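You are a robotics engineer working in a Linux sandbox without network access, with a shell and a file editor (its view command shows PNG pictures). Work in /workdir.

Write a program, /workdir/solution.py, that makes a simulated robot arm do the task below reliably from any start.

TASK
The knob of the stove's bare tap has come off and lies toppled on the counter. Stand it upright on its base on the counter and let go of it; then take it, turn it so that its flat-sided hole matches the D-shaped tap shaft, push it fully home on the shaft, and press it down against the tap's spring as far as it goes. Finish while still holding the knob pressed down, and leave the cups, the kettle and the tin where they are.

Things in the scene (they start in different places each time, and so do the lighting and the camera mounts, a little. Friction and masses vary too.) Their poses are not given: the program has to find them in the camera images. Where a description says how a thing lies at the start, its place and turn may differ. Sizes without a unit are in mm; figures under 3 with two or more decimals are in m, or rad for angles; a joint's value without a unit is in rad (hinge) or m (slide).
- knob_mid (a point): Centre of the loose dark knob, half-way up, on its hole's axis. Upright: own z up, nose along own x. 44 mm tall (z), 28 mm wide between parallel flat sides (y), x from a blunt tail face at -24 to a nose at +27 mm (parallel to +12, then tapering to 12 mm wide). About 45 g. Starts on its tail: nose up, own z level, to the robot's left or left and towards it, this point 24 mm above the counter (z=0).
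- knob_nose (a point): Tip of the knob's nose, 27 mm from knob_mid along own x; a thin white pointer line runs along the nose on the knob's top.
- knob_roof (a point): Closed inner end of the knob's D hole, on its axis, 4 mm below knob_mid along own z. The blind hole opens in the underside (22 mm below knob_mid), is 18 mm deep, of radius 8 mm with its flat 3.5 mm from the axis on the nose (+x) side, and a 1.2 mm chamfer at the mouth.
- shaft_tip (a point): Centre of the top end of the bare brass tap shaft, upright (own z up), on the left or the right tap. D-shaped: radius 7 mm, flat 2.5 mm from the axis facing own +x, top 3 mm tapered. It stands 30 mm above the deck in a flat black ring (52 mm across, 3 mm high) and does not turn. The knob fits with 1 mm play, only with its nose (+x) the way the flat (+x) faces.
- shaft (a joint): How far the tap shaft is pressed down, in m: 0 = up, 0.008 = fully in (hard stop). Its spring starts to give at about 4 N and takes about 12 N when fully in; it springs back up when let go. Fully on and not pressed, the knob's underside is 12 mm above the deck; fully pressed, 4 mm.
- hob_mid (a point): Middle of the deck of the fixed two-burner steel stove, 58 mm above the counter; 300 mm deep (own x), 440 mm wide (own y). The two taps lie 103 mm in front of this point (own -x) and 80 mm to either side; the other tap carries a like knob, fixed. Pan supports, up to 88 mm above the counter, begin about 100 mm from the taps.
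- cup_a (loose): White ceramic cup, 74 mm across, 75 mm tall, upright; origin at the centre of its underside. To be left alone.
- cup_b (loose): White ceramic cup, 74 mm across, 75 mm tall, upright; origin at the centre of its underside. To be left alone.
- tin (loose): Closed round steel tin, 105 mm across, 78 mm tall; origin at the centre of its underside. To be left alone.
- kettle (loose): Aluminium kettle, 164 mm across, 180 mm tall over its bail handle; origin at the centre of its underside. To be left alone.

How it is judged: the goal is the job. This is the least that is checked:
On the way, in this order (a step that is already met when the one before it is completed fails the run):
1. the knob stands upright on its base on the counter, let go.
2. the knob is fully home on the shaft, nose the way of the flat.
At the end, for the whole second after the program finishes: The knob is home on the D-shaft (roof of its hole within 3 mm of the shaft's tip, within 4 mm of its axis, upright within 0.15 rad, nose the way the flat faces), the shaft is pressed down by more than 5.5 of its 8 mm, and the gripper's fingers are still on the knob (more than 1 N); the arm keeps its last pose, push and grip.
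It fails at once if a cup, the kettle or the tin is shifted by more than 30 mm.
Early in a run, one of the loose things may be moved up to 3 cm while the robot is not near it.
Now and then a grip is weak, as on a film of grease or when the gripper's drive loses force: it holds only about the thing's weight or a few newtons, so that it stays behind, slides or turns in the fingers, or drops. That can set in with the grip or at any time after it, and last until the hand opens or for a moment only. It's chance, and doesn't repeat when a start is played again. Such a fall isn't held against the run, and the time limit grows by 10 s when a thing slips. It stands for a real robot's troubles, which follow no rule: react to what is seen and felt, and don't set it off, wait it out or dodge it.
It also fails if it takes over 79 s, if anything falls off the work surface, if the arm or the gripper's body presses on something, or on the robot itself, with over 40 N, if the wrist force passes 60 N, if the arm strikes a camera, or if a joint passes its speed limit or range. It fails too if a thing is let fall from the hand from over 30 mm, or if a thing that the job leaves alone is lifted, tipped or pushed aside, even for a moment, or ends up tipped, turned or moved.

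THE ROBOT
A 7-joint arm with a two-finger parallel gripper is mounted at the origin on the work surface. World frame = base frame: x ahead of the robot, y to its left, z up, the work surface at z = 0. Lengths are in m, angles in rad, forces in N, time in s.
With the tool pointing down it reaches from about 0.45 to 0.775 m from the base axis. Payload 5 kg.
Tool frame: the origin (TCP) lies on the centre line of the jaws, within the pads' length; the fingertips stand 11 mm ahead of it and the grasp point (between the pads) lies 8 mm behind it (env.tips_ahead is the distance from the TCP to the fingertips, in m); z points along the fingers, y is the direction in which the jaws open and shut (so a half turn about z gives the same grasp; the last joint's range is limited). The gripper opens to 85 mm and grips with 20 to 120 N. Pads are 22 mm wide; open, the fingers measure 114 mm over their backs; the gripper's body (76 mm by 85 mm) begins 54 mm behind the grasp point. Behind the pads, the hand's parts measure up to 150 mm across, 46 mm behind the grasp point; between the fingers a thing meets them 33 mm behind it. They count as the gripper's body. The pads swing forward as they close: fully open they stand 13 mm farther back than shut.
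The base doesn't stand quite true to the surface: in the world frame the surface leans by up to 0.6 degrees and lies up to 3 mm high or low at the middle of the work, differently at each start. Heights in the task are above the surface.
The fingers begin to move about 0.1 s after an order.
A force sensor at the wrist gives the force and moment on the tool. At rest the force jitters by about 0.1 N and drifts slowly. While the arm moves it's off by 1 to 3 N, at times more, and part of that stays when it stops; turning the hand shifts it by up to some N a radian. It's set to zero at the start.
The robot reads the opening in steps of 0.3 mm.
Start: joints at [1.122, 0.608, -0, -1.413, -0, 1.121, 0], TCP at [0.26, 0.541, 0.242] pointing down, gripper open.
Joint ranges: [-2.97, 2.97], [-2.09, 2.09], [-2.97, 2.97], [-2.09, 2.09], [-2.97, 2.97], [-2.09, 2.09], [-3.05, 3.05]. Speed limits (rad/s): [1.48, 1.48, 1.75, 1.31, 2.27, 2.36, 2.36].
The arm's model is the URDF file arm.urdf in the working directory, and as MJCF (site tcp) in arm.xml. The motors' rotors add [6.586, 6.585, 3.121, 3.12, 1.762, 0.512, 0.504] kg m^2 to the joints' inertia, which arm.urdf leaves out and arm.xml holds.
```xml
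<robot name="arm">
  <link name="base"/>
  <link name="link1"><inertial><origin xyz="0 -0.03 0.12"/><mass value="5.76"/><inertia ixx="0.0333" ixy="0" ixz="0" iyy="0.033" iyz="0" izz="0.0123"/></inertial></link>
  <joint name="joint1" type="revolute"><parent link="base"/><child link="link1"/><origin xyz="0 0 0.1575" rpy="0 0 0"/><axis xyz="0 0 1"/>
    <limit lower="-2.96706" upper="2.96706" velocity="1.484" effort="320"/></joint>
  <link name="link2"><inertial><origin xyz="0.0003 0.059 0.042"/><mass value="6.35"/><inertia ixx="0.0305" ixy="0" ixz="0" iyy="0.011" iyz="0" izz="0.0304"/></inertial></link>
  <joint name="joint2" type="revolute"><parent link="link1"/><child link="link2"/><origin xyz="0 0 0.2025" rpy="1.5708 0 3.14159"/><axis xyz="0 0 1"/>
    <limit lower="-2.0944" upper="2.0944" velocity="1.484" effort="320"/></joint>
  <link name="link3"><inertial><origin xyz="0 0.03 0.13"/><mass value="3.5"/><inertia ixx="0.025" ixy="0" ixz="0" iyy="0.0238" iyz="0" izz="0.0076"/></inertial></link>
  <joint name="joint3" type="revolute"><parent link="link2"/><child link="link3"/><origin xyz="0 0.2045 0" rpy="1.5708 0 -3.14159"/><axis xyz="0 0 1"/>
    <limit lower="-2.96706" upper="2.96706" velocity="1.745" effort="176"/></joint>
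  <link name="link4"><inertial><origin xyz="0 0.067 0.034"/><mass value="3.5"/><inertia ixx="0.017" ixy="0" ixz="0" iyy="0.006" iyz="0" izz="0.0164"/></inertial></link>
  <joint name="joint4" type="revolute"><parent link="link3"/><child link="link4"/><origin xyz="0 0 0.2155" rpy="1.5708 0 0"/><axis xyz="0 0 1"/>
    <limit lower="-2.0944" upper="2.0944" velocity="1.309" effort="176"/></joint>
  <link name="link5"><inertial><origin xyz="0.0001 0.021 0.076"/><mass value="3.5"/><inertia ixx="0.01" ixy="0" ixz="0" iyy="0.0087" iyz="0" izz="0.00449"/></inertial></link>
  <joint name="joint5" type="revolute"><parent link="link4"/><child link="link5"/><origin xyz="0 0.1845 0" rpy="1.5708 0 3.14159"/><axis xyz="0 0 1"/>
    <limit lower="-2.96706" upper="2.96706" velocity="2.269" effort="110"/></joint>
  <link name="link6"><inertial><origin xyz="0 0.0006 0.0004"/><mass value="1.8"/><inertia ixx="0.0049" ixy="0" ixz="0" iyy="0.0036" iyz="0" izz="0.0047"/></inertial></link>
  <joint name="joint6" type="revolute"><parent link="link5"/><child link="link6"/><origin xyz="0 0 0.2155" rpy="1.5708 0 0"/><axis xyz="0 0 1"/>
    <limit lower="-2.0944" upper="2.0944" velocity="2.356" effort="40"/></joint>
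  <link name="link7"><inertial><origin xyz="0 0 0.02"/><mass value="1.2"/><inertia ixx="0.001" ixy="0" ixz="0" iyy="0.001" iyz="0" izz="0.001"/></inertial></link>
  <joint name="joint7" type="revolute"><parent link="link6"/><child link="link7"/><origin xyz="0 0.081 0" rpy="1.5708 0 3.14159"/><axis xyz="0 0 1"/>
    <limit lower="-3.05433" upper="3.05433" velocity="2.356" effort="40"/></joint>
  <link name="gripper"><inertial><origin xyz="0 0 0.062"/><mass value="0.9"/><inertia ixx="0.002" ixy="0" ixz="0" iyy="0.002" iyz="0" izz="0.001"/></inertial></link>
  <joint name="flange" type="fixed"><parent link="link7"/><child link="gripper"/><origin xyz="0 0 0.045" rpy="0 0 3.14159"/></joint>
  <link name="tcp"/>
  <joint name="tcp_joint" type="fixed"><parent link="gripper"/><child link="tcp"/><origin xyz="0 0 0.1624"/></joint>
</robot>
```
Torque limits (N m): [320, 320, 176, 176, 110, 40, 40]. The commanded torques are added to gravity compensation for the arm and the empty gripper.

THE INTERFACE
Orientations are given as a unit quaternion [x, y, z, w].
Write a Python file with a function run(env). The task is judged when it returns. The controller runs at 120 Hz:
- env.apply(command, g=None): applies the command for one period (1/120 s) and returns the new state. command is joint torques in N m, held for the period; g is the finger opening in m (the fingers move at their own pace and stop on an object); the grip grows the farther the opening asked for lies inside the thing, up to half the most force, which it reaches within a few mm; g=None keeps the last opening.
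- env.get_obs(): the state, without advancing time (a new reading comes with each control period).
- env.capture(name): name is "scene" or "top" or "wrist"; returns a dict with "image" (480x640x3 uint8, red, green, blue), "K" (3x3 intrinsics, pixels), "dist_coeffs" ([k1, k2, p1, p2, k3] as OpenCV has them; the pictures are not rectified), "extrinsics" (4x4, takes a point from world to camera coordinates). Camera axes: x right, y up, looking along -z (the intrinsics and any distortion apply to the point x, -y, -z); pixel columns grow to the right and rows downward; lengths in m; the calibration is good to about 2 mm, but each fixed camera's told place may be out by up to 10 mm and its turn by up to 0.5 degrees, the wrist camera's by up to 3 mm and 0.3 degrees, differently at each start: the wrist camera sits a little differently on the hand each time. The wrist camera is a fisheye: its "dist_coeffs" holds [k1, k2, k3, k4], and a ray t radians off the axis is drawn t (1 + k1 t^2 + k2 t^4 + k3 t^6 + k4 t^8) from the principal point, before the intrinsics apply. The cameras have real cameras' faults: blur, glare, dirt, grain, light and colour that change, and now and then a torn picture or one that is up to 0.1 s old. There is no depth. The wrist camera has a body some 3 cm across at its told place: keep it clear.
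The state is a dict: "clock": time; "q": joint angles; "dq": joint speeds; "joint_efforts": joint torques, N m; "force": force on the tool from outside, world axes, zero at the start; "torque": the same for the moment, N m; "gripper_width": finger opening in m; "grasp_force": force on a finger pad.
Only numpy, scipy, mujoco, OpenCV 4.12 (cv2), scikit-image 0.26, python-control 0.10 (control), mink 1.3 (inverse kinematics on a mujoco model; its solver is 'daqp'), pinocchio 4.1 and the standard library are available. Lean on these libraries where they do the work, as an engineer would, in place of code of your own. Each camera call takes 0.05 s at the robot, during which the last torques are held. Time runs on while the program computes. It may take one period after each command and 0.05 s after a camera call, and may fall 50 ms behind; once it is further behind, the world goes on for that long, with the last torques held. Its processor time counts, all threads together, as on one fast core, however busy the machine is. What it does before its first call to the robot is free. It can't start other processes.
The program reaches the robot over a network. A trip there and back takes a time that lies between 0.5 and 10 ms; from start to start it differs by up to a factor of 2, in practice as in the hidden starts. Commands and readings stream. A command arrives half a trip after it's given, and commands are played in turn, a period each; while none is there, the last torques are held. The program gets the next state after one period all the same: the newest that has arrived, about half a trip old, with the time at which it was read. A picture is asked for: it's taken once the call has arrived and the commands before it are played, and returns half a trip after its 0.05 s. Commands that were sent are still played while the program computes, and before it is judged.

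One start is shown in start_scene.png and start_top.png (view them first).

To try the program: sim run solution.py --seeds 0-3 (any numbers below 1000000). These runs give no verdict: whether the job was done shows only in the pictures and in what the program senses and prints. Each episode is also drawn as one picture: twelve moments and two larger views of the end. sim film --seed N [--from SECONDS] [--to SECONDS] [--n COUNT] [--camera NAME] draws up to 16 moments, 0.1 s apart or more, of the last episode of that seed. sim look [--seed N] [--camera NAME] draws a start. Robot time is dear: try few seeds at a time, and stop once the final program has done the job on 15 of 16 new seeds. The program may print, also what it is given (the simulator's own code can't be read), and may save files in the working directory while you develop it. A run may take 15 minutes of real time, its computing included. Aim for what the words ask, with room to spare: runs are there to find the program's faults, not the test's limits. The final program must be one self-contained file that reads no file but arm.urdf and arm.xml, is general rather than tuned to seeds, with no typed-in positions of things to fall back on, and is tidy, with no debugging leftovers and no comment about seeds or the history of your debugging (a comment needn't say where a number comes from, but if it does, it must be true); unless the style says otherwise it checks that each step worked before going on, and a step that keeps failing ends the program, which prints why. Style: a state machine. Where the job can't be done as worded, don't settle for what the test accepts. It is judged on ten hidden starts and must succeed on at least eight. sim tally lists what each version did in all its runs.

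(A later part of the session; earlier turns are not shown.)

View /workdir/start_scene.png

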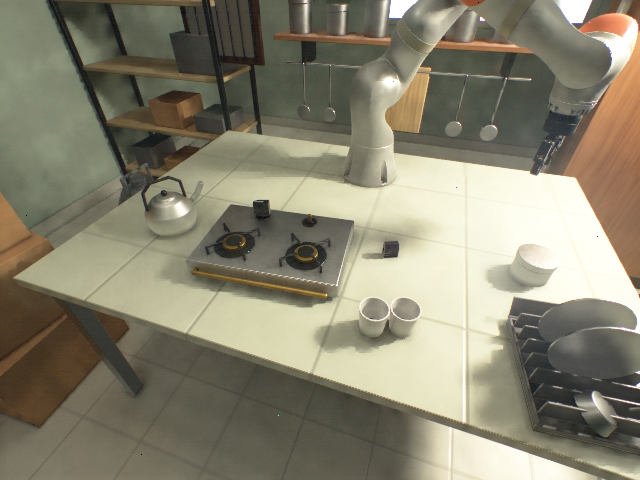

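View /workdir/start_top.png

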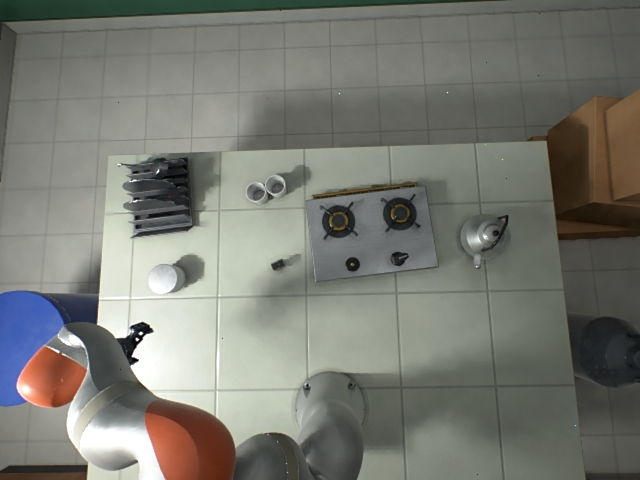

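```bash
cd /workdir; cat > solution.py <<'E'
"""Stand the stove's loose knob upright, fit it on the D-shaped tap shaft and hold it pressed down.

The fixed cameras find the stove, the bare tap, the knob and the things to keep clear of. The wrist
camera measures the tap and the knob by fitting their outlines. The class Job is the state machine.
"""
import time
from collections import Counter, namedtuple

import cv2
import mink
import mujoco
import numpy as np
from scipy.interpolate import CubicSpline
from scipy.spatial.transform import Rotation

cv2.setNumThreads(1)
X, Y, Z = np.eye(3)

# The robot.
PERIOD = 1 / 120
SPEED_LIMITS = np.array([1.48, 1.48, 1.75, 1.31, 2.27, 2.36, 2.36])
FULLY_OPEN = 0.085
WRIST_BEHIND_TCP = 0.288

# The stove, in its own frame, and the things to be left alone as (radius, height).
DECK_HEIGHT, DECK_HALF = 0.058, np.array([0.150, 0.220])
TAPS = np.array([[-0.103, 0.080], [-0.103, -0.080]])
BURNERS, BURNER_RADIUS = np.array([[0.055, 0.110], [0.055, -0.110]]), 0.060
RING_RADIUS, RING_HEIGHT, SHAFT_HEIGHT = 0.026, 0.003, 0.030
TIP_RADIUS, TIP_FLAT = 0.006, 0.0017
HOLE_DEPTH, SHAFT_TRAVEL = 0.018, 0.008
CUP, TIN = (0.037, 0.075), (0.0525, 0.078)

# The knob, in its own frame.
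KNOB_HALF_HEIGHT = 0.022
KNOB_PLAN = 1e-3 * np.array([[27, 6], [12, 14], [-21, 14], [-24, 12],
                             [-24, -12], [-21, -14], [12, -14], [27, -6]])
POINTER_ENDS, POINTER_HALF_WIDTH = (0.001, 0.025), 0.0014

# How the job is done.
APPROACH = 0.075       # height from which the hand comes straight down on the knob
GRIP_ABOVE_MID = 0.008  # TCP over the knob's middle in a grip from above
HOVER = 0.007          # knob's underside over the shaft's tip before it is fitted
PRESS_FORCE = 22.0

Pose = namedtuple("Pose", "p R")


class StepFailed(Exception):
    """A step did not work; the job goes on in the state named by retry."""

    def __init__(self, why, retry=None):
        super().__init__(why)
        self.retry = retry


# ---------------------------------------------------------------------------------------- geometry

def unit(v):
    return v / np.linalg.norm(v, axis=-1, keepdims=True)


def turn(angle, axis=Z):
    return Rotation.from_rotvec(angle * axis).as_matrix()


def heading(v):
    return np.arctan2(v[1], v[0])


def wrap(angle):
    return (angle + np.pi) % (2 * np.pi) - np.pi


def level(xy, z):
    return np.concatenate([xy, np.full(np.shape(xy)[:-1] + (1,), z)], -1)


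def circle(radius, n=48):
    angles = np.linspace(0, 2 * np.pi, n, endpoint=False)
    return radius * np.c_[np.cos(angles), np.sin(angles)]


def along(polygon, spacing):
    """Evenly spaced points on a closed polygon, and the direction of the side that each lies on."""
    sides = np.roll(polygon, -1, 0) - polygon
    lengths = np.linalg.norm(sides, axis=1)
    ends = np.cumsum(lengths)
    s = np.arange(spacing / 2, ends[-1], spacing)
    i = np.searchsorted(ends, s)
    directions = sides[i] / lengths[i, None]
    return polygon[i] + directions * (s - ends[i] + lengths[i])[:, None], directions


def pointing_down(yaw):
    """The hand upright, with its x axis (the camera's side) towards yaw."""
    return turn(yaw) @ np.diag([1.0, -1, -1])


def place(pose, points):
    return points @ pose.R.T + pose.p


def compose(a, b):
    return Pose(place(a, b.p), a.R @ b.R)


def inverse(pose):
    return Pose(-pose.p @ pose.R, pose.R.T)


def raised(pose, height):
    return Pose(pose.p + height * Z, pose.R)


def between(a, b, n):
    """n poses on the straight way from a to b, both included."""
    spin = Rotation.from_matrix(b.R @ a.R.T).as_rotvec()
    return [Pose(a.p + s * (b.p - a.p), turn(s, spin) @ a.R) for s in np.linspace(0, 1, n)]


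KNOB_CORNERS = np.vstack([level(KNOB_PLAN, KNOB_HALF_HEIGHT), level(KNOB_PLAN, -KNOB_HALF_HEIGHT)])


def resting(xy, rotation, floor):
    """The knob's pose when it lies on the floor."""
    return Pose(level(xy[:2], floor - (KNOB_CORNERS @ rotation[2]).min()), rotation)


def floor_under(knob):
    return place(knob, KNOB_CORNERS)[:, 2].min()


class Grid:
    """A square raster on a level plane; rows follow world x and columns world y."""

    def __init__(self, centre, half, step):
        self.step, n = step, int(round(half / step))
        self.origin = np.asarray(centre[:2]) - n * step
        self.xy = self.origin + step * np.moveaxis(np.mgrid[:2 * n + 1, :2 * n + 1], 0, -1)

    def peak(self, score):
        cell = np.unravel_index(np.argmax(score), score.shape)
        return score[cell], self.xy[cell]

    def peaks(self, score, count, apart):
        found = []
        for _ in range(count):
            found.append(self.peak(score))
            score = np.where(self.distance(found[-1][1]) < apart, -np.inf, score)
        return found

    def read(self, raster, points):
        cell = np.clip(np.rint((points[..., :2] - self.origin) / self.step).astype(int), 0, len(raster) - 1)
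        return raster[cell[..., 0], cell[..., 1]]

    def distance(self, point):
        return np.hypot(self.xy[..., 0] - point[0], self.xy[..., 1] - point[1])

    def disc(self, radius):
        n = 2 * int(round(radius / self.step)) + 1
        return cv2.getStructuringElement(cv2.MORPH_ELLIPSE, (n, n))


BENCH = Grid((0.55, 0.0), 0.8, 0.005)
REACH = BENCH.distance((0, 0))


# ------------------------------------------------------------------------------------------ vision

class View:
    """A picture, scaled to a common brightness, and the camera that took it."""

    def __init__(self, shot, fisheye):
        self.K, self.dist, self.fisheye = np.array(shot["K"]), np.array(shot["dist_coeffs"]), fisheye
        pose = np.linalg.inv(shot["extrinsics"])
        self.eye, self.axes = pose[:3, 3], pose[:3, :3] * [1, -1, -1]
        rgb = shot["image"].astype(np.float32)
        self.rgb = rgb / max(np.percentile(rgb[::8, ::8].mean(2), 75), 1.0)
        self.grey = self.mix(1 / 3, 1 / 3, 1 / 3)

    def mix(self, *weights):
        return cv2.GaussianBlur(cv2.transform(self.rgb, np.array([weights])), (0, 0), 0.7)

    def project(self, points):
        p = (points - self.eye) @ self.axes
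        xy = p[..., :2] / np.maximum(p[..., 2:], 1e-3)
        r2 = (xy ** 2).sum(-1, keepdims=True) + 1e-12
        if self.fisheye:
            t = np.arctan(np.sqrt(r2))
            xy = xy * t * np.polyval([*self.dist[3::-1], 1], t * t) / np.sqrt(r2)
        else:
            k1, k2, p1, p2, k3 = self.dist
            xy = xy * (np.polyval([k3, k2, k1, 1], r2) + 2 * (xy @ [p2, p1])[..., None]) + r2 * [p2, p1]
        return xy * self.K.diagonal()[:2] + self.K[:2, 2]

    def sample(self, pixels, image=None):
        return cv2.remap(self.grey if image is None else image, pixels.astype(np.float32), None,
                         cv2.INTER_LINEAR, borderMode=cv2.BORDER_REPLICATE)

    def plan(self, grid, z, image=None):
        """The picture as it falls on the level plane at height z."""
        return self.sample(self.project(level(grid.xy, z)), image)


def edge_field(image, blur=1.0, soft=0.04, signed=True):
    """Edge normals, of a length that saturates with contrast; unsigned ones at twice their angle."""
    gx, gy = np.gradient(cv2.GaussianBlur(np.log(image + 0.15), (0, 0), blur))
    size = np.hypot(gx, gy) + 1e-9
    if not signed:
        gx, gy = (gx * gx - gy * gy) / size, 2 * gx * gy / size
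    return np.dstack([gx, gy]) / (size + soft)[..., None]


def outline_score(field, grid, polygons, signed=True):
    """For each cell, how well anticlockwise outlines placed there fit the edges (dark inside if signed)."""
    points, directions = map(np.vstack, zip(*(along(p / grid.step, 0.7) for p in polygons)))
    nx, ny = directions[:, 1], -directions[:, 0]
    normals = np.c_[nx, ny] if signed else np.c_[nx * nx - ny * ny, 2 * nx * ny]
    cells = np.rint(points).astype(int)
    n = int(np.abs(cells).max())
    template = np.zeros((2 * n + 1, 2 * n + 1, 2), np.float32)
    np.add.at(template, tuple((cells + n).T), normals / len(cells))
    padded = cv2.copyMakeBorder(field.astype(np.float32), n, n, n, n, cv2.BORDER_CONSTANT)
    return cv2.matchTemplate(padded, template, cv2.TM_CCORR)


def find_edges(view, points, directions, reach, image):
    """Near each outline point, the best step from dark to light across the outline.

    Returns the pixels, the outward normals, the step's distance in pixels and its strength (0 to 1).
    """
    pixels = view.project(points)
    tangents = unit(view.project(points + 1e-4 * directions) - pixels)
    normals = tangents[:, ::-1] * [-1, 1]
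    steps = np.arange(-reach - 1, reach + 1.01, 0.5)
    across = pixels[:, None] + steps[:, None] * normals[:, None]
    profile = np.mean([view.sample(across + k * tangents[:, None], image) for k in (-1.5, 0, 1.5)], 0)
    rise, steps = profile[:, 4:] - profile[:, :-4], steps[2:-2]
    best = np.argmax(rise * np.exp(-0.5 * (steps / (1.5 * reach)) ** 2), 1).clip(1, len(steps) - 2)
    before, peak, after = (rise[np.arange(len(best)), best + k] for k in (-1, 0, 1))
    shift = (0.25 * (after - before) / np.maximum(2 * peak - before - after, 1e-6)).clip(-0.5, 0.5)
    power = np.maximum(peak, 0) ** 2
    in_picture = ((pixels > 3) & (pixels < np.array(view.grey.shape[::-1]) - 4)).all(1)
    return pixels, normals, steps[best] + shift, in_picture * power / (power + 0.08 ** 2)


def fit_outline(views, outline, start, spread, reaches, tick, image=None):
    """Shift a rigid model, and turn it about z, until its outline lies on the pictures' edges.

    outline(view, pose) gives points and directions, anticlockwise round what is dark. spread says how
    far x, y, z and the turn may be out. Returns the pose and the share of the outline that fits.
    """
    pose, x, prior = start, np.zeros(4), np.diag(1 / np.square(spread))
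    for reach in reaches:
        parts = []
        for view in views:
            tick()
            points, directions = outline(view, pose)
            pixels, normals, error, strength = find_edges(view, points, directions, reach, image)
            motions = np.stack(np.broadcast_arrays(X, Y, Z, (points - pose.p)[:, [1, 0, 2]] * [-1, 1, 0]))
            slopes = ((view.project(points + 1e-4 * motions) - pixels) * normals).sum(-1).T / 1e-4
            parts.append((slopes, error, strength))
        J, error, strength = map(np.concatenate, zip(*parts))
        step = np.zeros(4)
        for scale in reach * np.array([0.7, 0.5, 0.4]):
            w = 0.2 * strength / (1 + ((error - J @ step) / scale) ** 2) ** 2
            step = np.linalg.solve(J.T * w @ J + prior, J.T * w @ error - prior @ x)
        x += step
        pose = Pose(start.p + x[:3], turn(x[3]) @ start.R)
    return pose, np.mean(strength * np.exp(-0.5 * ((error - J @ step) / 1.2) ** 2))


def flat_outline(points, directions):
    """The outline function of a figure in a model's own xy plane."""
    return lambda view, pose: (place(pose, level(points, 0)), level(directions, 0) @ pose.R.T)


def find_stove(view, tick):
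    """The fit and the pose of the deck, from the dark discs of the burners and the taps."""
    discs = [b + circle(BURNER_RADIUS) for b in BURNERS] + [t + circle(RING_RADIUS) for t in TAPS]

    def best_fit(grid, yaws):
        field = edge_field(view.plan(grid, DECK_HEIGHT + RING_HEIGHT), 0.004 / grid.step, 8 * grid.step)
        fits = []
        for yaw in yaws:
            tick()
            fits.append((*grid.peak(outline_score(field, grid, [d @ turn(yaw)[:2, :2].T for d in discs])), yaw))
        return max(fits, key=lambda fit: fit[0])

    _, middle, yaw = best_fit(Grid(BENCH.xy.mean((0, 1)), 0.6, 0.006), np.arange(-0.8, 0.81, 0.06))
    fit, middle, yaw = best_fit(Grid(middle, 0.25, 0.0025), yaw + np.arange(-0.045, 0.046, 0.015))
    return fit, Pose(level(middle, DECK_HEIGHT), turn(yaw))


def bareness(views, tap):
    """High if a tap shows brass and has no dark body where a knob would stand."""
    grid = Grid(tap, 0.014, 0.002)
    score = views[1].plan(grid, tap[2] + 0.042).mean() / 5
    for view in views:
        rgb = view.plan(grid, tap[2] + 0.022, view.rgb)
        warmth = (rgb[..., 0] - rgb[..., 2]) / (rgb.sum(-1) + 0.3)
        score += warmth.max() - np.median(warmth)
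    return score


def dark_spots(view, z):
    """Over the bench: how much darker each place is than most of a ring round it."""
    image = cv2.GaussianBlur(np.log(view.plan(BENCH, z) + 0.1), (0, 0), 1.3)
    ring = [np.roll(image, np.rint(o).astype(int), (0, 1)) for o in circle(0.055 / BENCH.step, 12)]
    return (np.sort(ring, 0)[3] - image).clip(0)


def find_rims(views, radius, height, count, allowed, tick):
    """Centres of the count likeliest round rims of this size, and of any that are nearly as likely."""
    scores = []
    for view in views:
        tick()
        field = edge_field(view.plan(BENCH, height), 0.8, 0.02, signed=False)
        scores.append(outline_score(field, BENCH, [circle(radius)], signed=False))
    found = BENCH.peaks((scores[0] + cv2.dilate(scores[1], BENCH.disc(0.02))) * allowed, count + 2, 1.6 * radius)
    return [xy for score, xy in found if score > 0.88 * found[count - 1][0]]


def find_clutter(views, allowed, tick):
    """Wide areas that are full of edges in both pictures, such as the kettle or a dish rack."""
    busy = allowed
    for view in views:
        tick()
        busy = busy & (cv2.blur(np.linalg.norm(edge_field(view.plan(BENCH, 0.04)), axis=-1), (21, 21)) > 0.3)
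    return cv2.morphologyEx(busy.astype(np.uint8), cv2.MORPH_OPEN, BENCH.disc(0.08)) > 0


def find_ring(view, guess, tick):
    """Centre of the top of the tap's black ring, and how well its outline fits."""
    grid, ring = Grid(guess, 0.07, 0.001), circle(RING_RADIUS)
    _, xy = grid.peak(outline_score(edge_field(view.plan(grid, guess[2])), grid, [ring]))
    pose, fit = fit_outline([view], flat_outline(*along(ring, 0.002)), Pose(level(xy, guess[2]), np.eye(3)),
                            [0.003, 0.003, 0.004, 0.001], (6, 4, 3, 2), tick)
    return pose.p, fit


def intersect_sightings(views, sightings):
    """Where the lines of sight meet, given a sideways error of the camera on the upright hand.

    Returns the point, that error in the camera's own axes, and by how much the lines still miss.
    """
    def sideways(view):
        return unit(view.axes[:, :2].T * [1, 1, 0]).T

    rows, sides = [], []
    for view, point in zip(views, sightings):
        ray = unit(point - view.eye)
        across = np.eye(3) - np.outer(ray, ray)
        rows.append(np.c_[across, -across @ sideways(view)])
        sides.append(across @ point)
    A, b = np.vstack(rows), np.concatenate(sides)
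    x = np.linalg.lstsq(A, b, rcond=None)[0]
    return x[:3], views[0].axes.T @ sideways(views[0]) @ x[3:], np.abs(A @ x - b).max()


def find_flat(views, tip, tick):
    """The heading of the shaft's flat, and in how many views its edge agrees with that."""
    grid = Grid(tip, 0.012, 0.0003)
    angles = np.linspace(np.arccos(TIP_FLAT / TIP_RADIUS), 2 * np.pi - np.arccos(TIP_FLAT / TIP_RADIUS), 24)
    dee = TIP_RADIUS * np.c_[np.cos(angles), np.sin(angles)]
    images = []
    for view in views:
        brass = view.mix(1.0, 0.0, -0.5)
        top = np.percentile(view.plan(grid, tip[2], brass)[grid.distance(tip) < 0.005], 60)
        images.append(-0.4 * (brass / max(float(top), 0.02)).clip(0, 1.1))
    slope = np.dstack(np.gradient(np.mean([v.plan(grid, tip[2], i) for v, i in zip(views, images)], 0)))
    near, fits = grid.distance(tip) < 0.0015, []
    for yaw in np.arange(-np.pi, np.pi, 0.1):
        tick()
        fits.append((*grid.peak(outline_score(slope, grid, [dee @ turn(yaw)[:2, :2].T]) * near), yaw))
    _, xy, yaw = max(fits, key=lambda fit: fit[0])
    edge = flat_outline(np.linspace([TIP_FLAT, -0.0042], [TIP_FLAT, 0.0042], 24), np.tile([0, 1], (24, 1)))
    turns = []
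    for view, image in zip(views, images):
        pose, _ = fit_outline([view], edge, Pose(level(xy, tip[2]), turn(yaw)), [0.001, 0.001, 1e-4, 0.3],
                              (5, 4, 3, 3), tick, image)
        turns.append(wrap(heading(pose.R[:, 0]) - yaw))
    agreeing = np.array(turns)[np.abs(turns - np.sort(turns)[len(turns) // 2]) < 0.1]
    return yaw + agreeing.mean(), len(agreeing)


POINTER = np.array([[POINTER_ENDS[i], side * POINTER_HALF_WIDTH, KNOB_HALF_HEIGHT]
                    for i, side in ((0, -1), (0, 1), (1, 1), (1, -1))])


def knob_silhouette(view, knob):
    """The knob's outermost corners as the camera sees them, anticlockwise."""
    corners = place(knob, KNOB_CORNERS)
    seen = (corners - view.eye) @ view.axes
    hull = cv2.convexHull((seen[:, :2] / seen[:, 2:]).astype(np.float32), clockwise=True, returnPoints=False)
    return corners[hull[:, 0]]


def knob_outline(view, knob):
    return along(knob_silhouette(view, knob), 0.002)


def pointer_outline(view, knob):
    return along(place(knob, POINTER), 0.0007)


def pointer_evidence(views, knob):
    """From +1, the white line shows where this pose puts it, to -1, it should show there and does not."""
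    line = np.linspace([0.004, 0, KNOB_HALF_HEIGHT], [0.021, 0, KNOB_HALF_HEIGHT], 10)
    patch = place(knob, line + np.linspace(-0.006, 0.006, 13)[:, None, None] * Y)
    contrasts = []
    for view in views:
        if unit(view.eye - patch[6, 5]) @ knob.R[:, 2] > 0.1:
            grey = view.sample(view.project(patch))
            contrasts.append(np.median(grey[4:9].max(0) - np.maximum(grey[:2].mean(0), grey[-2:].mean(0))))
    return np.clip(max(contrasts) / 0.08 - 1, -1, 1) if contrasts else 0.0


Sighting = namedtuple("Sighting", "fit pointer pose")


def find_knob(views, guess, floor, tick):
    """The resting pose near the guess that best explains the knob's silhouettes and its white line."""
    grid, z = Grid(guess, 0.085, 0.0015), floor + KNOB_HALF_HEIGHT
    fields = [edge_field(view.plan(grid, z), 1.2, 0.08) for view in views]
    on_base, on_tail, on_side = np.eye(3), turn(-np.pi / 2, Y), turn(np.pi / 2, X)
    found = []
    for rest, period in ((on_base, 2 * np.pi), (on_tail, np.pi), (on_side, 2 * np.pi)):
        starts = []
        for yaw in np.arange(0, period - 0.01, np.pi / 18):
            tick()
            knob, score = resting(guess, turn(yaw) @ rest, floor), 0
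            for view, field in zip(views, fields):
                rays = knob_silhouette(view, knob) - view.eye
                on_plane = view.eye + rays * (z - view.eye[2]) / rays[:, 2:]
                score = score + outline_score(field, grid, [(on_plane - knob.p)[:, :2]])
            best, xy = grid.peak(score)
            starts.append((best, resting(xy, knob.R, floor)))
        scores = np.array([best for best, _ in starts])
        summits = scores * (scores >= np.maximum(np.roll(scores, 1), np.roll(scores, -1)))
        for i in np.argsort(-summits)[:2]:
            knob, fit = fit_outline(views, knob_outline, starts[i][1], [0.005, 0.005, 0.003, 0.2],
                                    (8, 6, 4, 3, 2), tick)
            # The silhouette is the same with top and underside swapped; only the white line tells.
            for twin in (knob, Pose(knob.p, knob.R @ turn(np.pi, X))):
                found.append(Sighting(fit, pointer_evidence(views, twin), twin))
    return max(found, key=lambda s: s.fit + 0.1 * s.pointer)


def find_pointer(view, knob, tick):
    """Where the white line of the upright knob appears, against its place in this pose, in the knob's axes."""
    top = place(knob, KNOB_HALF_HEIGHT * Z)
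    grid = Grid(top, 0.04, 0.0005)
    score = outline_score(edge_field(view.plan(grid, top[2]), 1.2, 0.08), grid, [(POINTER @ knob.R.T)[:, :2]])
    _, xy = grid.peak(score * (grid.distance(top) < 0.016))
    seen, fit = fit_outline([view], pointer_outline, Pose(level(xy, knob.p[2]), knob.R),
                            [0.003, 0.002, 1e-4, 0.1], (4, 3, 3, 2), tick)
    return (seen.p - knob.p) @ knob.R if fit > 0.3 else None


# ----------------------------------------------------------------------------------------- the arm

class Arm:
    """Kinematics, torque control, the gripper and the cameras."""

    BANDWIDTH = np.array([25.0, 25, 25, 25, 30, 35, 35])
    SOFT_STIFFNESS = np.array([2500.0, 2500, 2000, 200, 200, 60])
    SOFT_DAMPING = np.array([220.0, 220, 260, 12, 12, 7])

    def __init__(self, env):
        self.env = env
        self.model = mujoco.MjModel.from_xml_path("arm.xml")
        self.model.opt.gravity[:] = 0
        self.data = mujoco.MjData(self.model)
        self.configuration = mink.Configuration(self.model)
        self.tool_task = mink.FrameTask("tcp", "site", 1.0, 0.3, lm_damping=0.1)
        self.elbow_task = mink.PostureTask(self.model, [1e-4, 1e-4, 3e-3, 1e-4, 1e-4, 1e-4, 1e-4])
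        self.limits = [mink.ConfigurationLimit(self.model, min_distance_from_limits=0.06)]
        self.obs = env.get_obs()
        self.target = np.array(self.obs["q"])
        self.bias = np.zeros(7)
        self.opening = FULLY_OPEN
        self.soft = None
        self.last_command = time.process_time()
        self.mount_error = np.zeros(3)

    def fk(self, q):
        self.data.qpos[:] = q
        mujoco.mj_kinematics(self.model, self.data)
        return Pose(self.data.site_xpos[0].copy(), self.data.site_xmat[0].reshape(3, 3).copy())

    def pose(self):
        return self.fk(self.obs["q"])

    def ik(self, pose, near=None):
        """Joint angles with the elbow up, or None if the pose is out of reach."""
        if near is None:
            azimuth = heading(pose.p - WRIST_BEHIND_TCP * pose.R[:, 2])
            roll = np.clip(wrap(azimuth - heading(np.cross(Z, pose.R[:, 1]))), -2.9, 2.9)
            near = np.array([azimuth, 0.7, 0, -1.5, 0, 0.9, roll])
        self.configuration.update(near)
        self.tool_task.set_target(mink.SE3.from_rotation_and_translation(mink.SO3.from_matrix(pose.R), pose.p))
        for _ in range(30):
            self.tick()
            self.elbow_task.set_target(self.configuration.q * [1, 1, 0, 1, 1, 1, 1])
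            step = mink.solve_ik(self.configuration, [self.tool_task, self.elbow_task], 1.0, "daqp",
                                 limits=self.limits)
            self.configuration.integrate_inplace(step, 1.0)
            if np.abs(self.tool_task.compute_error(self.configuration)).max() < 1e-4:
                return self.configuration.q.copy()
        return None

    def ik_path(self, poses, near=None):
        path = []
        for pose in poses:
            near = self.ik(pose, near)
            if near is None:
                return None
            path.append(near)
        return np.array(path)

    def step(self, velocity=0.0, acceleration=0.0):
        """One period of control: stiff in the joints, or a soft spring to a tool pose if one is set."""
        q, dq = self.obs["q"], self.obs["dq"]
        self.data.qpos[:], self.data.qvel[:] = q, dq
        mujoco.mj_forward(self.model, self.data)
        if self.soft is None:
            pull = self.BANDWIDTH ** 2 * (self.target - q)
            self.bias += 4 * PERIOD * self._times_inertia(pull)
            torque = self._times_inertia(acceleration + pull + 1.7 * self.BANDWIDTH * (velocity - dq))
        else:
            J = np.zeros((6, 7))
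            mujoco.mj_jacSite(self.model, self.data, J[:3], J[3:], 0)
            now = self.pose()
            error = np.r_[self.soft.p - now.p, Rotation.from_matrix(self.soft.R @ now.R.T).as_rotvec()]
            torque = J.T @ (self.SOFT_STIFFNESS * error + self.SOFT_DAMPING * (velocity - J @ dq))
            spare = np.linalg.svd(J)[2][-1]
            torque += spare * (spare @ (100 * (self.target - q) - 30 * dq))
        self.obs = self.env.apply(torque + self.data.qfrc_bias + self.bias, self.opening)
        self.last_command = time.process_time()

    def _times_inertia(self, acceleration):
        torque = np.zeros(7)
        mujoco.mj_mulM(self.model, self.data, torque, acceleration)
        return torque

    def tick(self):
        """Keep the arm under control during a long computation."""
        if time.process_time() - self.last_command > 0.75 * PERIOD:
            self.step()

    def wait(self, seconds):
        for _ in range(round(seconds / PERIOD)):
            self.step()

    def stiffen(self):
        if self.soft is not None:
            self.soft, self.target = None, np.array(self.obs["q"])

    def follow(self, path, tool_speed, shortest=0.4):
        """Move smoothly along a joint path; back off and fail if the hand runs into something."""
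        spline = CubicSpline(np.linspace(0, 1, len(path)), path)
        length = np.linalg.norm(np.diff([self.fk(q).p for q in path], axis=0), axis=1).sum()
        joint_time = (np.abs(spline(np.linspace(0, 1, 40), 1)) / SPEED_LIMITS).max()
        duration = max(shortest, 1.875 * joint_time / 0.8, 1.875 * length / tool_speed, 1.2 * np.sqrt(joint_time))
        u = np.linspace(0, 1, int(duration / PERIOD) + 1)
        angles = spline(u ** 3 * (10 - 15 * u + 6 * u * u))
        speeds = np.gradient(angles, PERIOD, axis=0)
        force = np.array(self.obs["force"])
        for i, acceleration in enumerate(np.gradient(speeds, PERIOD, axis=0)):
            self.target = angles[i]
            self.step(speeds[i], acceleration)
            if np.linalg.norm(self.obs["force"] - force) > 22:
                self.target = angles[max(i - 4, 0)]
                self.wait(0.3)
                raise StepFailed("the hand ran into something")

    def line(self, goal, tool_speed=0.25):
        self.stiffen()
        path = self.ik_path(between(self.fk(self.target), goal, 9)[1:], self.target)
        if path is None:
            raise StepFailed("a straight move leaves the arm's reach")
        self.follow(np.vstack([self.target, path]), tool_speed)

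    def sink(self, goal, speed, force):
        """One period of moving the soft hand down towards goal, pushing with no more than force.

        Returns the push that it now gives.
        """
        height, stiffness = self.pose().p[2], self.SOFT_STIFFNESS[2]
        before = height if self.soft is None else self.soft.p[2]
        z = max(before - speed * PERIOD, goal.p[2], height - force / stiffness)
        self.soft = Pose(level(goal.p[:2], z), goal.R)
        self.step(np.r_[0, 0, -speed * (z == before - speed * PERIOD), 0, 0, 0])
        return stiffness * (height - z)

    def move_fingers(self, opening):
        """Give the fingers an opening and wait until they stand still."""
        self.opening = opening
        self.wait(0.2)
        for _ in range(25):
            width = self.obs["gripper_width"]
            self.wait(0.07)
            if abs(self.obs["gripper_width"] - width) < 0.0004:
                break

    def look(self, camera):
        """The median of three pictures, taken at rest, so that a torn or stale one does no harm."""
        self.wait(0.1)
        shots = []
        for _ in range(3):
            shots.append(self.env.capture(camera))
            self.obs = self.env.get_obs()
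            self.wait(0.025)
        a, b, c = (shot["image"] for shot in shots)
        view = View({**shots[-1], "image": np.maximum(np.minimum(a, b), np.minimum(np.maximum(a, b), c))},
                    fisheye=camera == "wrist")
        if view.fisheye:
            view.eye = view.eye + view.axes @ self.mount_error
        return view


# ---------------------------------------------------------------------------------------- planning

def hand_points(camera):
    """Points on the outside of the fingers, the gripper, the wrist and the camera, in the tool frame."""
    boxes = [(0.011, 0.048, 0.004), (0.015, 0.055, -0.025), (0.02, 0.072, -0.054)]
    boxes += [(0.038, 0.043, z) for z in (-0.062, -0.095, -0.13, -0.16)]
    points = [[[x * i, y * j, z] for i in (-1, 1) for j in (-1, 0, 1)] for x, y, z in boxes]
    points += [level(circle(r, 12), z) for r, z in ((0.055, -0.17), (0.06, -0.21), (0.08, -0.25), (0.09, -0.29))]
    points += [camera + 0.022 * np.vstack([np.eye(3), -np.eye(3)])]
    return np.vstack(points)


def grip_from_above(knob):
    """The hand's pose for lifting the knob as it lies; on an upright knob the camera is over the nose."""
    jaws = knob.R[:, 1] if abs(knob.R[2, 1]) < 0.5 else knob.R[:, 2]
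    return Pose(knob.p + GRIP_ABOVE_MID * Z, pointing_down(heading(np.cross(jaws, Z))))


def half_turned(hand):
    return Pose(hand.p, hand.R @ turn(np.pi))


Transfer = namedtuple("Transfer", "grip release knob_after")


class Planner:
    """Chooses grips and paths that keep the hand clear of a map of heights."""

    WIDE, USUAL, TIGHT = 0.04, 0.025, 0.005
    ROLL_LIFT = 0.02

    def __init__(self, arm, camera):
        self.arm, self.hand = arm, hand_points(camera)
        self.maps = {}

    def set_map(self, known, clutter):
        """Clutter is kept well clear of where there is a choice, but does not bar a tight grip from above."""
        everything = np.maximum(known, 0.18 * clutter)
        for margin, heights in ((self.WIDE, everything), (self.USUAL, everything), (self.TIGHT, known)):
            self.arm.tick()
            wider = cv2.dilate(heights.astype(np.float32), BENCH.disc(margin))
            self.maps[margin] = np.where(wider > 0, wider + margin / 2, -0.02)

    def clearance(self, poses, margin, load=np.zeros((0, 3))):
        """Least height of the hand and its load over the map, widened by margin."""
        self.arm.tick()
        points = np.vstack([place(pose, np.vstack([self.hand, load])) for pose in poses])
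        return (points[:, 2] - BENCH.read(self.maps[margin], points)).min()

    def travel_time(self, q):
        return (np.abs(q - self.arm.target) / SPEED_LIMITS).max()

    def route(self, goal, load):
        """A joint path to the goal that arches as little as will clear the map."""
        arm = self.arm
        first, last, start = arm.target, arm.ik(goal), arm.fk(arm.target)
        if last is None:
            raise StepFailed("a pose is out of the arm's reach")
        needed = min(self.clearance([start, goal], self.USUAL, load), 0.01) - 0.002
        lowest = min(start.p[2], goal.p[2]) - 0.005
        s = np.linspace(0, 1, 25)[:, None]
        for arch in (0, 0.03, 0.06, 0.1, 0.15, 0.22):
            ups = [arm.ik(raised(pose, arch), q) for pose, q in ((start, first), (goal, last))]
            if any(q is None for q in ups):
                break
            blend = s * s * (3 - 2 * s) if arch else s
            path = (first + blend * (last - first)
                    + 3 * s * (1 - s) * ((1 - s) * (ups[0] - first) + s * (ups[1] - last)))
            poses = [arm.fk(q) for q in path]
            if min(pose.p[2] for pose in poses) > lowest and self.clearance(poses, self.USUAL, load) > needed:
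                return path
        raise StepFailed("there is no clear way for the hand")

    def roll(self, knob, margin):
        """A quarter roll towards upright: grip leaning one way, set down leaning the other. None if barred."""
        upside_down = knob.R[2, 2] < -0.5
        rising = knob.R[:, 0 if upside_down else 2]
        jaws = np.cross(rising, Z)
        middle = place(knob, (KNOB_CORNERS.max(0) + KNOB_CORNERS.min(0)) / 2)
        centre = knob.p + jaws * ((middle - knob.p) @ jaws)
        options = []
        for lean in np.radians([45, 35, 55]):
            fingers = -np.cos(lean) * Z - np.sin(lean) * rising
            for side in (1, -1):
                grip = Pose(centre - 0.005 * fingers, np.c_[np.cross(side * jaws, fingers), side * jaws, fingers])
                q = self.arm.ik(grip) if self.clearance([grip], margin) > 0 else None
                if q is None:
                    continue
                in_knob = compose(inverse(knob), grip)
                for shift in np.vstack([[0, 0], circle(0.05, 8), circle(0.1, 8)]):
                    for yaw in (0, 0.5, -0.5, 1.0, -1.0):
                        cost = (self.travel_time(q) + 2 * abs(lean - np.pi / 4)
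                                + 6 * np.linalg.norm(shift) + abs(yaw))
                        options.append((cost, grip, in_knob, q, shift, yaw))
        rolled, floor = turn(np.pi / 2, jaws) @ knob.R, floor_under(knob)
        for _, grip, in_knob, q, shift, yaw in sorted(options, key=lambda option: option[0]):
            after = resting(knob.p[:2] + shift, turn(yaw) @ rolled, floor)
            release = compose(after, in_knob)
            if not 0.48 < np.hypot(*after.p[:2]) < 0.72 or self.clearance([release], margin) < 0:
                continue
            way = between(raised(grip, self.ROLL_LIFT), raised(release, self.ROLL_LIFT), 7)
            if self.clearance(way, margin) > 0 and self._easy(way + [release, raised(release, APPROACH)], q):
                return Transfer(grip, release, after)
        return None

    def _easy(self, poses, q):
        """Whether the arm passes these poses without folding or straightening its wrist too far."""
        path = self.arm.ik_path(poses, q)
        return path is not None and 0.3 < path[:, 5].min() and path[:, 5].max() < 1.85

    def shift(self, knob, floor):
        """A move of the knob, as it lies, to open counter where there is room to roll it."""
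        grips = [(grip, self.arm.ik(grip)) for grip in (grip_from_above(knob), half_turned(grip_from_above(knob)))]
        grips = [(grip, q) for grip, q in grips if q is not None and self.clearance([grip], self.TIGHT) > 0]
        if not grips:
            return None
        grip = min(grips, key=lambda option: self.travel_time(option[1]))[0]
        free = (self.maps[self.USUAL] < 0).astype(np.uint8)
        room = cv2.distanceTransform(free, cv2.DIST_L2, 5) * BENCH.step
        merit = np.minimum(room, 0.17) - 0.25 * BENCH.distance(knob.p) - (np.abs(REACH - 0.58) > 0.07)
        for _, xy in BENCH.peaks(merit, 4, 0.05):
            for yaw in sorted(np.arange(-6, 6) * np.pi / 6, key=abs):
                after = resting(xy, turn(yaw) @ knob.R, floor)
                release = compose(after, compose(inverse(knob), grip))
                if self.clearance([release], self.WIDE) > 0 and self.roll(after, self.WIDE):
                    return Transfer(grip, release, after)
        return None


# ----------------------------------------------------------------------------------------- the job

class Job:
    """The state machine. Each state is a method that returns the next state, or raises StepFailed."""

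    MOST_FAILURES, MOST_VISITS = 4, 12

    def __init__(self, env):
        self.arm = Arm(env)
        self.tick = self.arm.tick
        self.park = self.arm.pose()
        self.camera = place(inverse(self.park), self.arm.look("wrist").eye)
        self.planner = Planner(self.arm, self.camera)
        self.fixed_camera_errors = np.zeros((2, 3))
        self.stove = self.taps = self.bare_deck = None
        self.shaft = None           # pose of the shaft's tip, x towards the flat
        self.counter = 0.0          # height of the counter where the knob was last seen on it
        self.knob = None            # the knob's pose where it was last seen or set down
        self.plan = None
        self.stood_up = False
        self.in_hand = None         # the knob's pose in the tool frame while it is held
        self.grip_width = None
        self.pointer_at_grip = None
        self.put_back_to = None
        self.wrong_spots = []

    def run(self):
        state, failures, visits = self.survey, Counter(), Counter()
        while state is not None:
            name = state.__name__
            visits[name] += 1
            if visits[name] > self.MOST_VISITS:
                print(f"giving up: the job keeps coming back to {name}")
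                return
            print(f"{self.arm.obs['clock']:5.1f} s  {name}")
            try:
                state = state()
            except StepFailed as failure:
                failures[name] += 1
                print(f"         failed: {failure}")
                if failures[name] >= self.MOST_FAILURES:
                    print(f"giving up: {name} failed {failures[name]} times, last because {failure}")
                    return
                state = failure.retry or self.fallback(state)
        print(f"{self.arm.obs['clock']:5.1f} s  done: the knob is home and held pressed down")

    def fallback(self, state):
        if self.shaft is None:
            return state
        return self.withdraw if self.in_hand is None else self.put_back

    # States.

    def survey(self):
        """Find the stove and its bare tap with the fixed cameras."""
        self.fixed_camera_errors[:] = 0
        views = self.fixed_views()
        (fit, self.stove), (other_fit, other) = (find_stove(view, self.tick) for view in views)
        if min(fit, other_fit) < 0.5 or np.linalg.norm(other.p - self.stove.p) > 0.06:
            raise StepFailed("the fixed cameras do not agree on the stove")
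        self.fixed_camera_errors[1] = self.stove.p - other.p
        views[1].eye = views[1].eye + self.fixed_camera_errors[1]
        self.taps = sorted(level(TAPS, 0), key=lambda tap: -bareness(views, place(self.stove, tap)))
        self.bare_deck = views
        self.planner.set_map(self.stove_heights(), np.zeros_like(REACH))
        return self.measure_tap

    def measure_tap(self):
        """Look at the tap from three sides, for the shaft's pose and the wrist camera's true place."""
        arm, guess = self.arm, place(self.stove, self.taps[0]) + RING_HEIGHT * Z
        arm.mount_error, views, sightings = np.zeros(3), [], []
        for yaw, aside, ahead in ((0.5, 0.0, 0.005), (-1.1, 0.055, 0.025), (-1.1, -0.055, 0.025)):
            views.append(self.view_of(guess, heading(guess) + yaw, aside, ahead, guess[2] + 0.075))
            centre, fit = find_ring(views[-1], guess, self.tick)
            if fit < 0.3:
                raise StepFailed("the tap's ring is not to be seen", self.survey)
            sightings.append(centre)
            guess = level(centre[:2], guess[2])
        ring, mount_error, miss = intersect_sightings(views, sightings)
        if miss > 0.0008 or np.linalg.norm(mount_error) > 0.008 or abs(ring[2] - guess[2]) > 0.015:
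            raise StepFailed("the views of the tap's ring do not agree", self.survey)
        for view in views:
            view.eye = view.eye + view.axes @ mount_error
        tip = ring + (SHAFT_HEIGHT - RING_HEIGHT) * Z
        flat, agreeing = find_flat(views, tip, self.tick)
        if agreeing < 2:
            raise StepFailed("the views of the shaft's flat do not agree")
        arm.mount_error, self.shaft = mount_error, Pose(tip, turn(flat))
        self.counter = tip[2] - SHAFT_HEIGHT - DECK_HEIGHT
        offset = level((tip - place(self.stove, self.taps[0]))[:2], 0)
        self.fixed_camera_errors += offset
        for view in self.bare_deck:
            view.eye = view.eye + offset
        self.stove = Pose(self.stove.p + offset, self.stove.R)
        return self.search_knob

    def search_knob(self):
        """Map the things on the counter and find the likeliest place of the knob."""
        views, deck = self.fixed_views(), self.on_deck(BENCH.xy, 0)
        heights, beside_stove = self.stove_heights(), ~self.on_deck(BENCH.xy, 0.015) & (REACH > 0.3)
        spots = self.knob_spots(views, self.counter) * beside_stove
        if self.knob is not None:
            spots += self.knob_spots(views, self.counter + DECK_HEIGHT, self.bare_deck) * deck
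        for xy in self.wrong_spots:
            spots[BENCH.distance(xy) < 0.04] = 0
        darkness, xy = BENCH.peak(spots * (REACH < 0.83))
        if darkness < 0.2:
            self.wrong_spots.clear()
            raise StepFailed("the fixed cameras do not show the knob", self.stand_aside)
        for (radius, height), count in ((CUP, 2), (TIN, 1)):
            apart = beside_stove & (BENCH.distance(xy) > radius + 0.01)
            for centre in find_rims(views, radius, height, count, apart, self.tick):
                heights = np.maximum(heights, height * (BENCH.distance(centre) < radius))
        self.planner.set_map(heights, find_clutter(views, beside_stove, self.tick))
        self.knob = resting(xy, turn(heading(xy)), self.floor_at(xy))
        return self.measure_knob

    def measure_knob(self):
        """Find how the knob lies with the wrist camera, and choose what to do with it."""
        guess, floor = self.knob.p, self.floor_at(self.knob.p)
        expect_upright = self.knob.R[2, 2] > 0.5
        yaw = heading(self.knob.R[:, 0]) if expect_upright else heading(guess)
        views = []
        for extra_turn in (0, -np.sign(wrap(yaw - heading(guess)) + 0.1) * np.pi / 2):
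            first = np.sign((self.arm.pose().p - guess) @ pointing_down(yaw + extra_turn)[:, 1])
            for side in (first, -first):
                views.append(self.view_of(guess, yaw + extra_turn, 0.08 * side, 0.035, floor + 0.115))
            seen = find_knob(views, guess, floor, self.tick)
            if seen.fit > 0.35 and seen.pointer > 0.3:
                break
            if seen.fit > 0.2:
                guess = seen.pose.p
        if seen.fit < 0.3:
            self.wrong_spots.append(self.knob.p)
            raise StepFailed("the wrist camera does not find the knob there", self.stand_aside)
        self.wrong_spots.clear()
        self.knob, on_counter = seen.pose, not self.on_deck(seen.pose.p, 0)
        upright = self.knob.R[2, 2] > 0.5
        if upright:
            self.knob, _ = fit_outline(
                views, lambda *at: tuple(map(np.vstack, zip(knob_outline(*at), pointer_outline(*at)))),
                self.knob, [0.002, 0.002, 0.002, 0.1], (4, 3, 2), self.tick)
        if on_counter:
            self.counter = floor_under(self.knob)
            self.stood_up |= upright
        if upright and self.stood_up:
            return self.take
        self.plan = self.planner.roll(self.knob, Planner.USUAL) if on_counter else None
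        if self.plan is not None:
            return self.roll
        self.plan = self.planner.shift(self.knob, self.counter)
        if self.plan is None:
            raise StepFailed("there is no room to grip the knob where it lies", self.stand_aside)
        return self.shift

    def shift(self):
        """Move the knob to open counter."""
        self.grasp(self.plan.grip)
        self.arm.line(raised(self.plan.grip, 0.015))
        self.check_held()
        self.travel(raised(self.plan.release, 0.015))
        self.set_down(self.plan.release)
        return self.measure_knob

    def roll(self):
        """Turn the knob a quarter, just above the counter, and let go of it."""
        self.grasp(self.plan.grip)
        self.arm.line(raised(self.plan.grip, Planner.ROLL_LIFT))
        self.check_held()
        self.arm.line(raised(self.plan.release, Planner.ROLL_LIFT))
        self.set_down(self.plan.release)
        return self.measure_knob

    def take(self):
        """Grip the upright knob from above and check that it comes along."""
        grip = grip_from_above(self.knob)
        if self.planner.clearance([grip], Planner.TIGHT) < 0:
            raise StepFailed("there is no room to grip the knob where it stands", self.stand_aside)
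        self.grasp(grip)
        self.pointer_at_grip = self.pointer_offset()
        if self.pointer_at_grip is None or abs(self.pointer_at_grip[0]) > 0.003:
            raise StepFailed("the knob is not where it should be in the hand")
        self.arm.line(raised(grip, 0.012))
        self.check_unmoved()
        return self.carry

    def carry(self):
        """Bring the knob over the shaft, nose the way of the flat."""
        self.travel(self.hand_at_depth(-0.03))
        self.check_unmoved()
        self.arm.line(self.hand_at_depth(-HOVER))
        self.arm.wait(0.25)
        return self.fit_on_shaft

    def fit_on_shaft(self):
        """Lower the knob softly; if it lands on the shaft's tip, feel about for the hole."""
        arm, goal = self.arm, self.hand_at_depth(HOLE_DEPTH + 0.002)
        searching = 0.0
        while self.depth() < HOLE_DEPTH - 0.003:
            radius, phase = 0.001 * searching, 7 * searching
            aim = Pose(goal.p + radius * np.array([np.cos(phase), np.sin(phase), 0]),
                       turn(0.05 * searching * np.sin(4.3 * searching)) @ goal.R)
            push = arm.sink(aim, 0.02, 6.0)
            searching += PERIOD * (push > 5)
            self.check_held()
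            if searching > 5:
                arm.line(self.hand_at_depth(-HOVER))
                raise StepFailed("the knob does not go on the shaft")
        return self.press

    def press(self):
        """Push the knob home and the shaft to its stop, then check depth, force and grip."""
        arm, now, full = self.arm, self.arm.pose(), HOLE_DEPTH + SHAFT_TRAVEL
        lowest = self.hand_at_depth(full + 0.003).p[2] - PRESS_FORCE / arm.SOFT_STIFFNESS[2]
        goal, unloaded, steady = Pose(level(now.p[:2], lowest), now.R), arm.obs["force"][2], 0
        for _ in range(round(3 / PERIOD)):
            steady += arm.sink(goal, 0.02, PRESS_FORCE) > PRESS_FORCE - 1
            if steady * PERIOD > 0.3 or self.depth() > full + 0.005:
                break
        slide = self.slide()
        if slide is None:
            arm.line(self.hand_at_depth(-0.03))
            raise StepFailed("the knob is out of sight in the hand")
        depth, felt = self.depth() - slide, arm.obs["force"][2] - unloaded
        print(f"         knob {1e3 * depth:.1f} of {1e3 * full:.0f} mm down, slid {1e3 * slide:.1f} mm, "
              f"{felt:.1f} N felt, grip {arm.obs['grasp_force']:.0f} N")
        if abs(depth - full) < 0.003 and felt > 13 and steady * PERIOD > 0.3 and arm.obs["grasp_force"] > 10:
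            return None
        if depth > SHAFT_TRAVEL + 0.003:
            raise StepFailed("the knob is on the shaft, but not held fully down", self.regrip)
        arm.line(self.hand_at_depth(-0.03))
        raise StepFailed("the knob has not gone on the shaft")

    def regrip(self):
        """Let go of the knob on the shaft and take a fresh grip."""
        arm, now = self.arm, self.arm.pose()
        grip = Pose(level(now.p[:2], self.hand_at_depth(HOLE_DEPTH).p[2]), now.R)
        arm.stiffen()
        arm.move_fingers(0.045)
        arm.line(grip)
        arm.move_fingers(0.0)
        self.check_held()
        return self.press

    def put_back(self):
        """Set a badly held knob down where it was taken from, to grip it anew."""
        self.check_held()
        if np.linalg.norm((self.arm.pose().p - self.put_back_to.p)[:2]) > 0.01:
            self.arm.line(raised(self.arm.pose(), 0.02))
            self.travel(raised(self.put_back_to, 0.04))
        self.set_down(self.put_back_to)
        return self.measure_knob

    def withdraw(self):
        """Lift the empty hand clear, and look for the knob nearby if it was last there."""
        arm, now = self.arm, self.arm.pose()
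        arm.stiffen()
        arm.move_fingers(0.06)
        arm.line(raised(now, np.clip(self.floor_at(now.p) + 0.1 - now.p[2], 0.01, APPROACH)))
        nearby = self.knob is not None and np.linalg.norm((now.p - self.knob.p)[:2]) < 0.06
        return self.measure_knob if nearby else self.stand_aside

    def stand_aside(self):
        """Take the arm out of the fixed cameras' way."""
        self.travel(self.park)
        return self.search_knob

    # What the states are made of.

    def fixed_views(self):
        views = [self.arm.look(camera) for camera in ("top", "scene")]
        for view, error in zip(views, self.fixed_camera_errors):
            view.eye = view.eye + error
        return views

    def on_deck(self, points, margin):
        return (np.abs((points[..., :2] - self.stove.p[:2]) @ self.stove.R[:2, :2]) < DECK_HALF + margin).all(-1)

    def floor_at(self, point):
        return self.shaft.p[2] - SHAFT_HEIGHT if self.on_deck(point, 0) else self.counter

    def stove_heights(self):
        heights = DECK_HEIGHT * self.on_deck(BENCH.xy, 0)
        parts = [(burner, 0.085, 0.03) for burner in level(BURNERS, 0)]
        for centre, radius, height in parts + [(self.taps[0], 0.008, SHAFT_HEIGHT), (self.taps[1], 0.028, 0.056)]:
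            heights[BENCH.distance(place(self.stove, centre)) < radius] = DECK_HEIGHT + height
        return heights

    def knob_spots(self, views, floor, earlier=None):
        """Over the bench: how dark a spot both fixed cameras see on this floor, less what earlier views had."""
        spots = []
        for i, view in enumerate(views):
            self.tick()
            spots.append(dark_spots(view, floor + 0.02))
            if earlier:
                self.tick()
                spots[i] = (spots[i] - cv2.dilate(dark_spots(earlier[i], floor + 0.02), BENCH.disc(0.005))).clip(0)
        return np.sqrt(spots[0] * cv2.dilate(spots[1], BENCH.disc(0.02)))

    def travel(self, goal):
        self.arm.stiffen()
        load = np.zeros((0, 3)) if self.in_hand is None else place(self.in_hand, KNOB_CORNERS)
        self.arm.follow(self.planner.route(goal, load), 0.9)

    def view_of(self, target, yaw, aside, ahead, height):
        """A wrist picture from the upright, open hand, the camera that far aside and ahead of the target."""
        R = pointing_down(yaw)
        hand = Pose(level((target + R @ ([ahead, aside, 0] - self.camera))[:2], height), R)
        hand.p[:2] *= np.clip(np.hypot(*hand.p[:2]), 0.43, 0.77) / np.hypot(*hand.p[:2])
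        hand = raised(hand, max(-self.planner.clearance([hand], Planner.USUAL), 0))
        self.arm.opening = FULLY_OPEN
        self.travel(hand)
        return self.arm.look("wrist")

    def grasp(self, grip):
        arm, in_hand = self.arm, compose(inverse(grip), self.knob)
        self.grip_width = np.ptp(place(in_hand, KNOB_CORNERS)[:, 1])
        arm.opening = min(self.grip_width + 0.026, FULLY_OPEN)
        self.travel(raised(grip, APPROACH))
        arm.line(grip, 0.2)
        arm.move_fingers(0.0)
        if abs(arm.obs["gripper_width"] - self.grip_width) > 0.003:
            raise StepFailed(f"the fingers closed to {1e3 * arm.obs['gripper_width']:.0f} mm, not on the knob's faces")
        self.in_hand, self.put_back_to = in_hand, grip

    def set_down(self, release):
        """Lower the knob until the floor bears it, let go and lift the hand away."""
        arm = self.arm
        for _ in range(round(3 / PERIOD)):
            self.check_held()
            if arm.sink(raised(release, -0.015), 0.025, 6.0) > 5:
                break
        else:
            raise StepFailed("the knob does not reach the counter")
        arm.stiffen()
        self.knob, self.in_hand = compose(release, self.in_hand), None
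        arm.move_fingers(min(self.grip_width + 0.026, FULLY_OPEN))
        arm.line(raised(release, APPROACH))

    def check_held(self):
        if self.arm.obs["gripper_width"] < self.grip_width - 0.006:
            self.in_hand = None
            raise StepFailed("the knob has slipped out of the hand")

    def check_unmoved(self):
        self.check_held()
        slide = self.slide()
        self.check_held()
        if slide is None or abs(slide) > 0.002:
            raise StepFailed("the knob has moved in the hand")

    def pointer_offset(self):
        view = self.arm.look("wrist")
        return find_pointer(view, compose(self.arm.pose(), self.in_hand), self.tick)

    def slide(self):
        """How far the upright knob has slid up between the fingers since it was taken; None if not seen."""
        offset = self.pointer_offset()
        if offset is None:
            return None
        sight = place(self.in_hand, POINTER.mean(0)) - self.camera
        return (offset - self.pointer_at_grip)[0] * sight[2] / sight[0]

    def hand_at_depth(self, depth):
        """The hand's pose that has the knob's underside this far below the shaft's unpressed tip."""
        return compose(raised(self.shaft, KNOB_HALF_HEIGHT - depth), inverse(self.in_hand))

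    def depth(self):
        return self.hand_at_depth(0).p[2] - self.arm.pose().p[2]


def run(env):
    Job(env).run()
E
cat > devtail.py <<'E'

import pickle as _pk
_LOG={'shots':[],'trace':[],'calls':[]}
_run=run
def _wrap(name,show):
    f=globals()[name]
    def g(*a,**k):
        r=f(*a,**k); print('           ',name,show(r))
        def enc(x):
            if isinstance(x,View): return ('V',x.n,x.eye.copy())
            if isinstance(x,list): return [enc(y) for y in x]
            if isinstance(x,tuple): return tuple(enc(y) for y in x)
            return None if callable(x) else x
        _LOG['calls'].append((name,enc(a),enc(r))); return r
    globals()[name]=g
np.set_printoptions(precision=2,suppress=True,linewidth=150)
_wrap('find_knob',lambda r:f'fit {r.fit:.2f} ptr {r.pointer:.1f} {r.pose.p*1e3} up {r.pose.R[2]} x {r.pose.R[:2,0]} z {r.pose.R[:2,2]}')
_wrap('intersect_sightings',lambda r:f'{r[0]*1e3} {r[1]*1e3} {r[2]*1e3:.2f}')
_wrap('find_flat',lambda r:f'{np.degrees(r[0]):.1f} {r[1]}')
_wrap('find_pointer',lambda r:None if r is None else r*1e3)
_vi=View.__init__
def _init(s,shot,fisheye):
    _vi(s,shot,fisheye); s.n=len(_LOG['shots']); _LOG['shots'].append((shot,fisheye))
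View.__init__=_init
_st=Arm.step
def _step(s,*a):
    _st(s,*a); o=s.obs; _LOG['trace'].append(np.r_[o['clock'],o['q'],o['force'],o['gripper_width'],o['grasp_force'],s.fk(o['q']).p,s.soft.p if s.soft else [np.nan]*3,s.opening])
Arm.step=_step
#HOOK
def run(env):
    try:
        j=Job(env); j.run()
        T=np.array(_LOG['trace'])
        if j.in_hand is not None: print('   final offset',(j.arm.pose().p-j.hand_at_depth(.026).p)@j.shaft.R*1e3,'F',j.arm.obs['force'],'wrist mean',round(_LOG['shots'][0][0]['image'].mean()),'max gap',np.diff(T[:,0]).max().round(3))
        _LOG['maps']=j.planner.maps
    finally:
        _LOG['trace']=np.array(_LOG['trace']); _pk.dump(_LOG,open('data/last.pkl','wb'))
E
cat > dev.sh <<'E'
#!/bin/bash
cd /workdir; cat solution.py devtail.py > dev.py
if [ -n "$HOOK" ]; then sed -i "/^#HOOK/r $HOOK" dev.py; fi
for s in "$@"; do sim run dev.py --seeds $s | grep -v '^1 run'; mv data/last.pkl data/r$s.pkl; done
E
chmod +x dev.sh; time ./dev.sh 1
```

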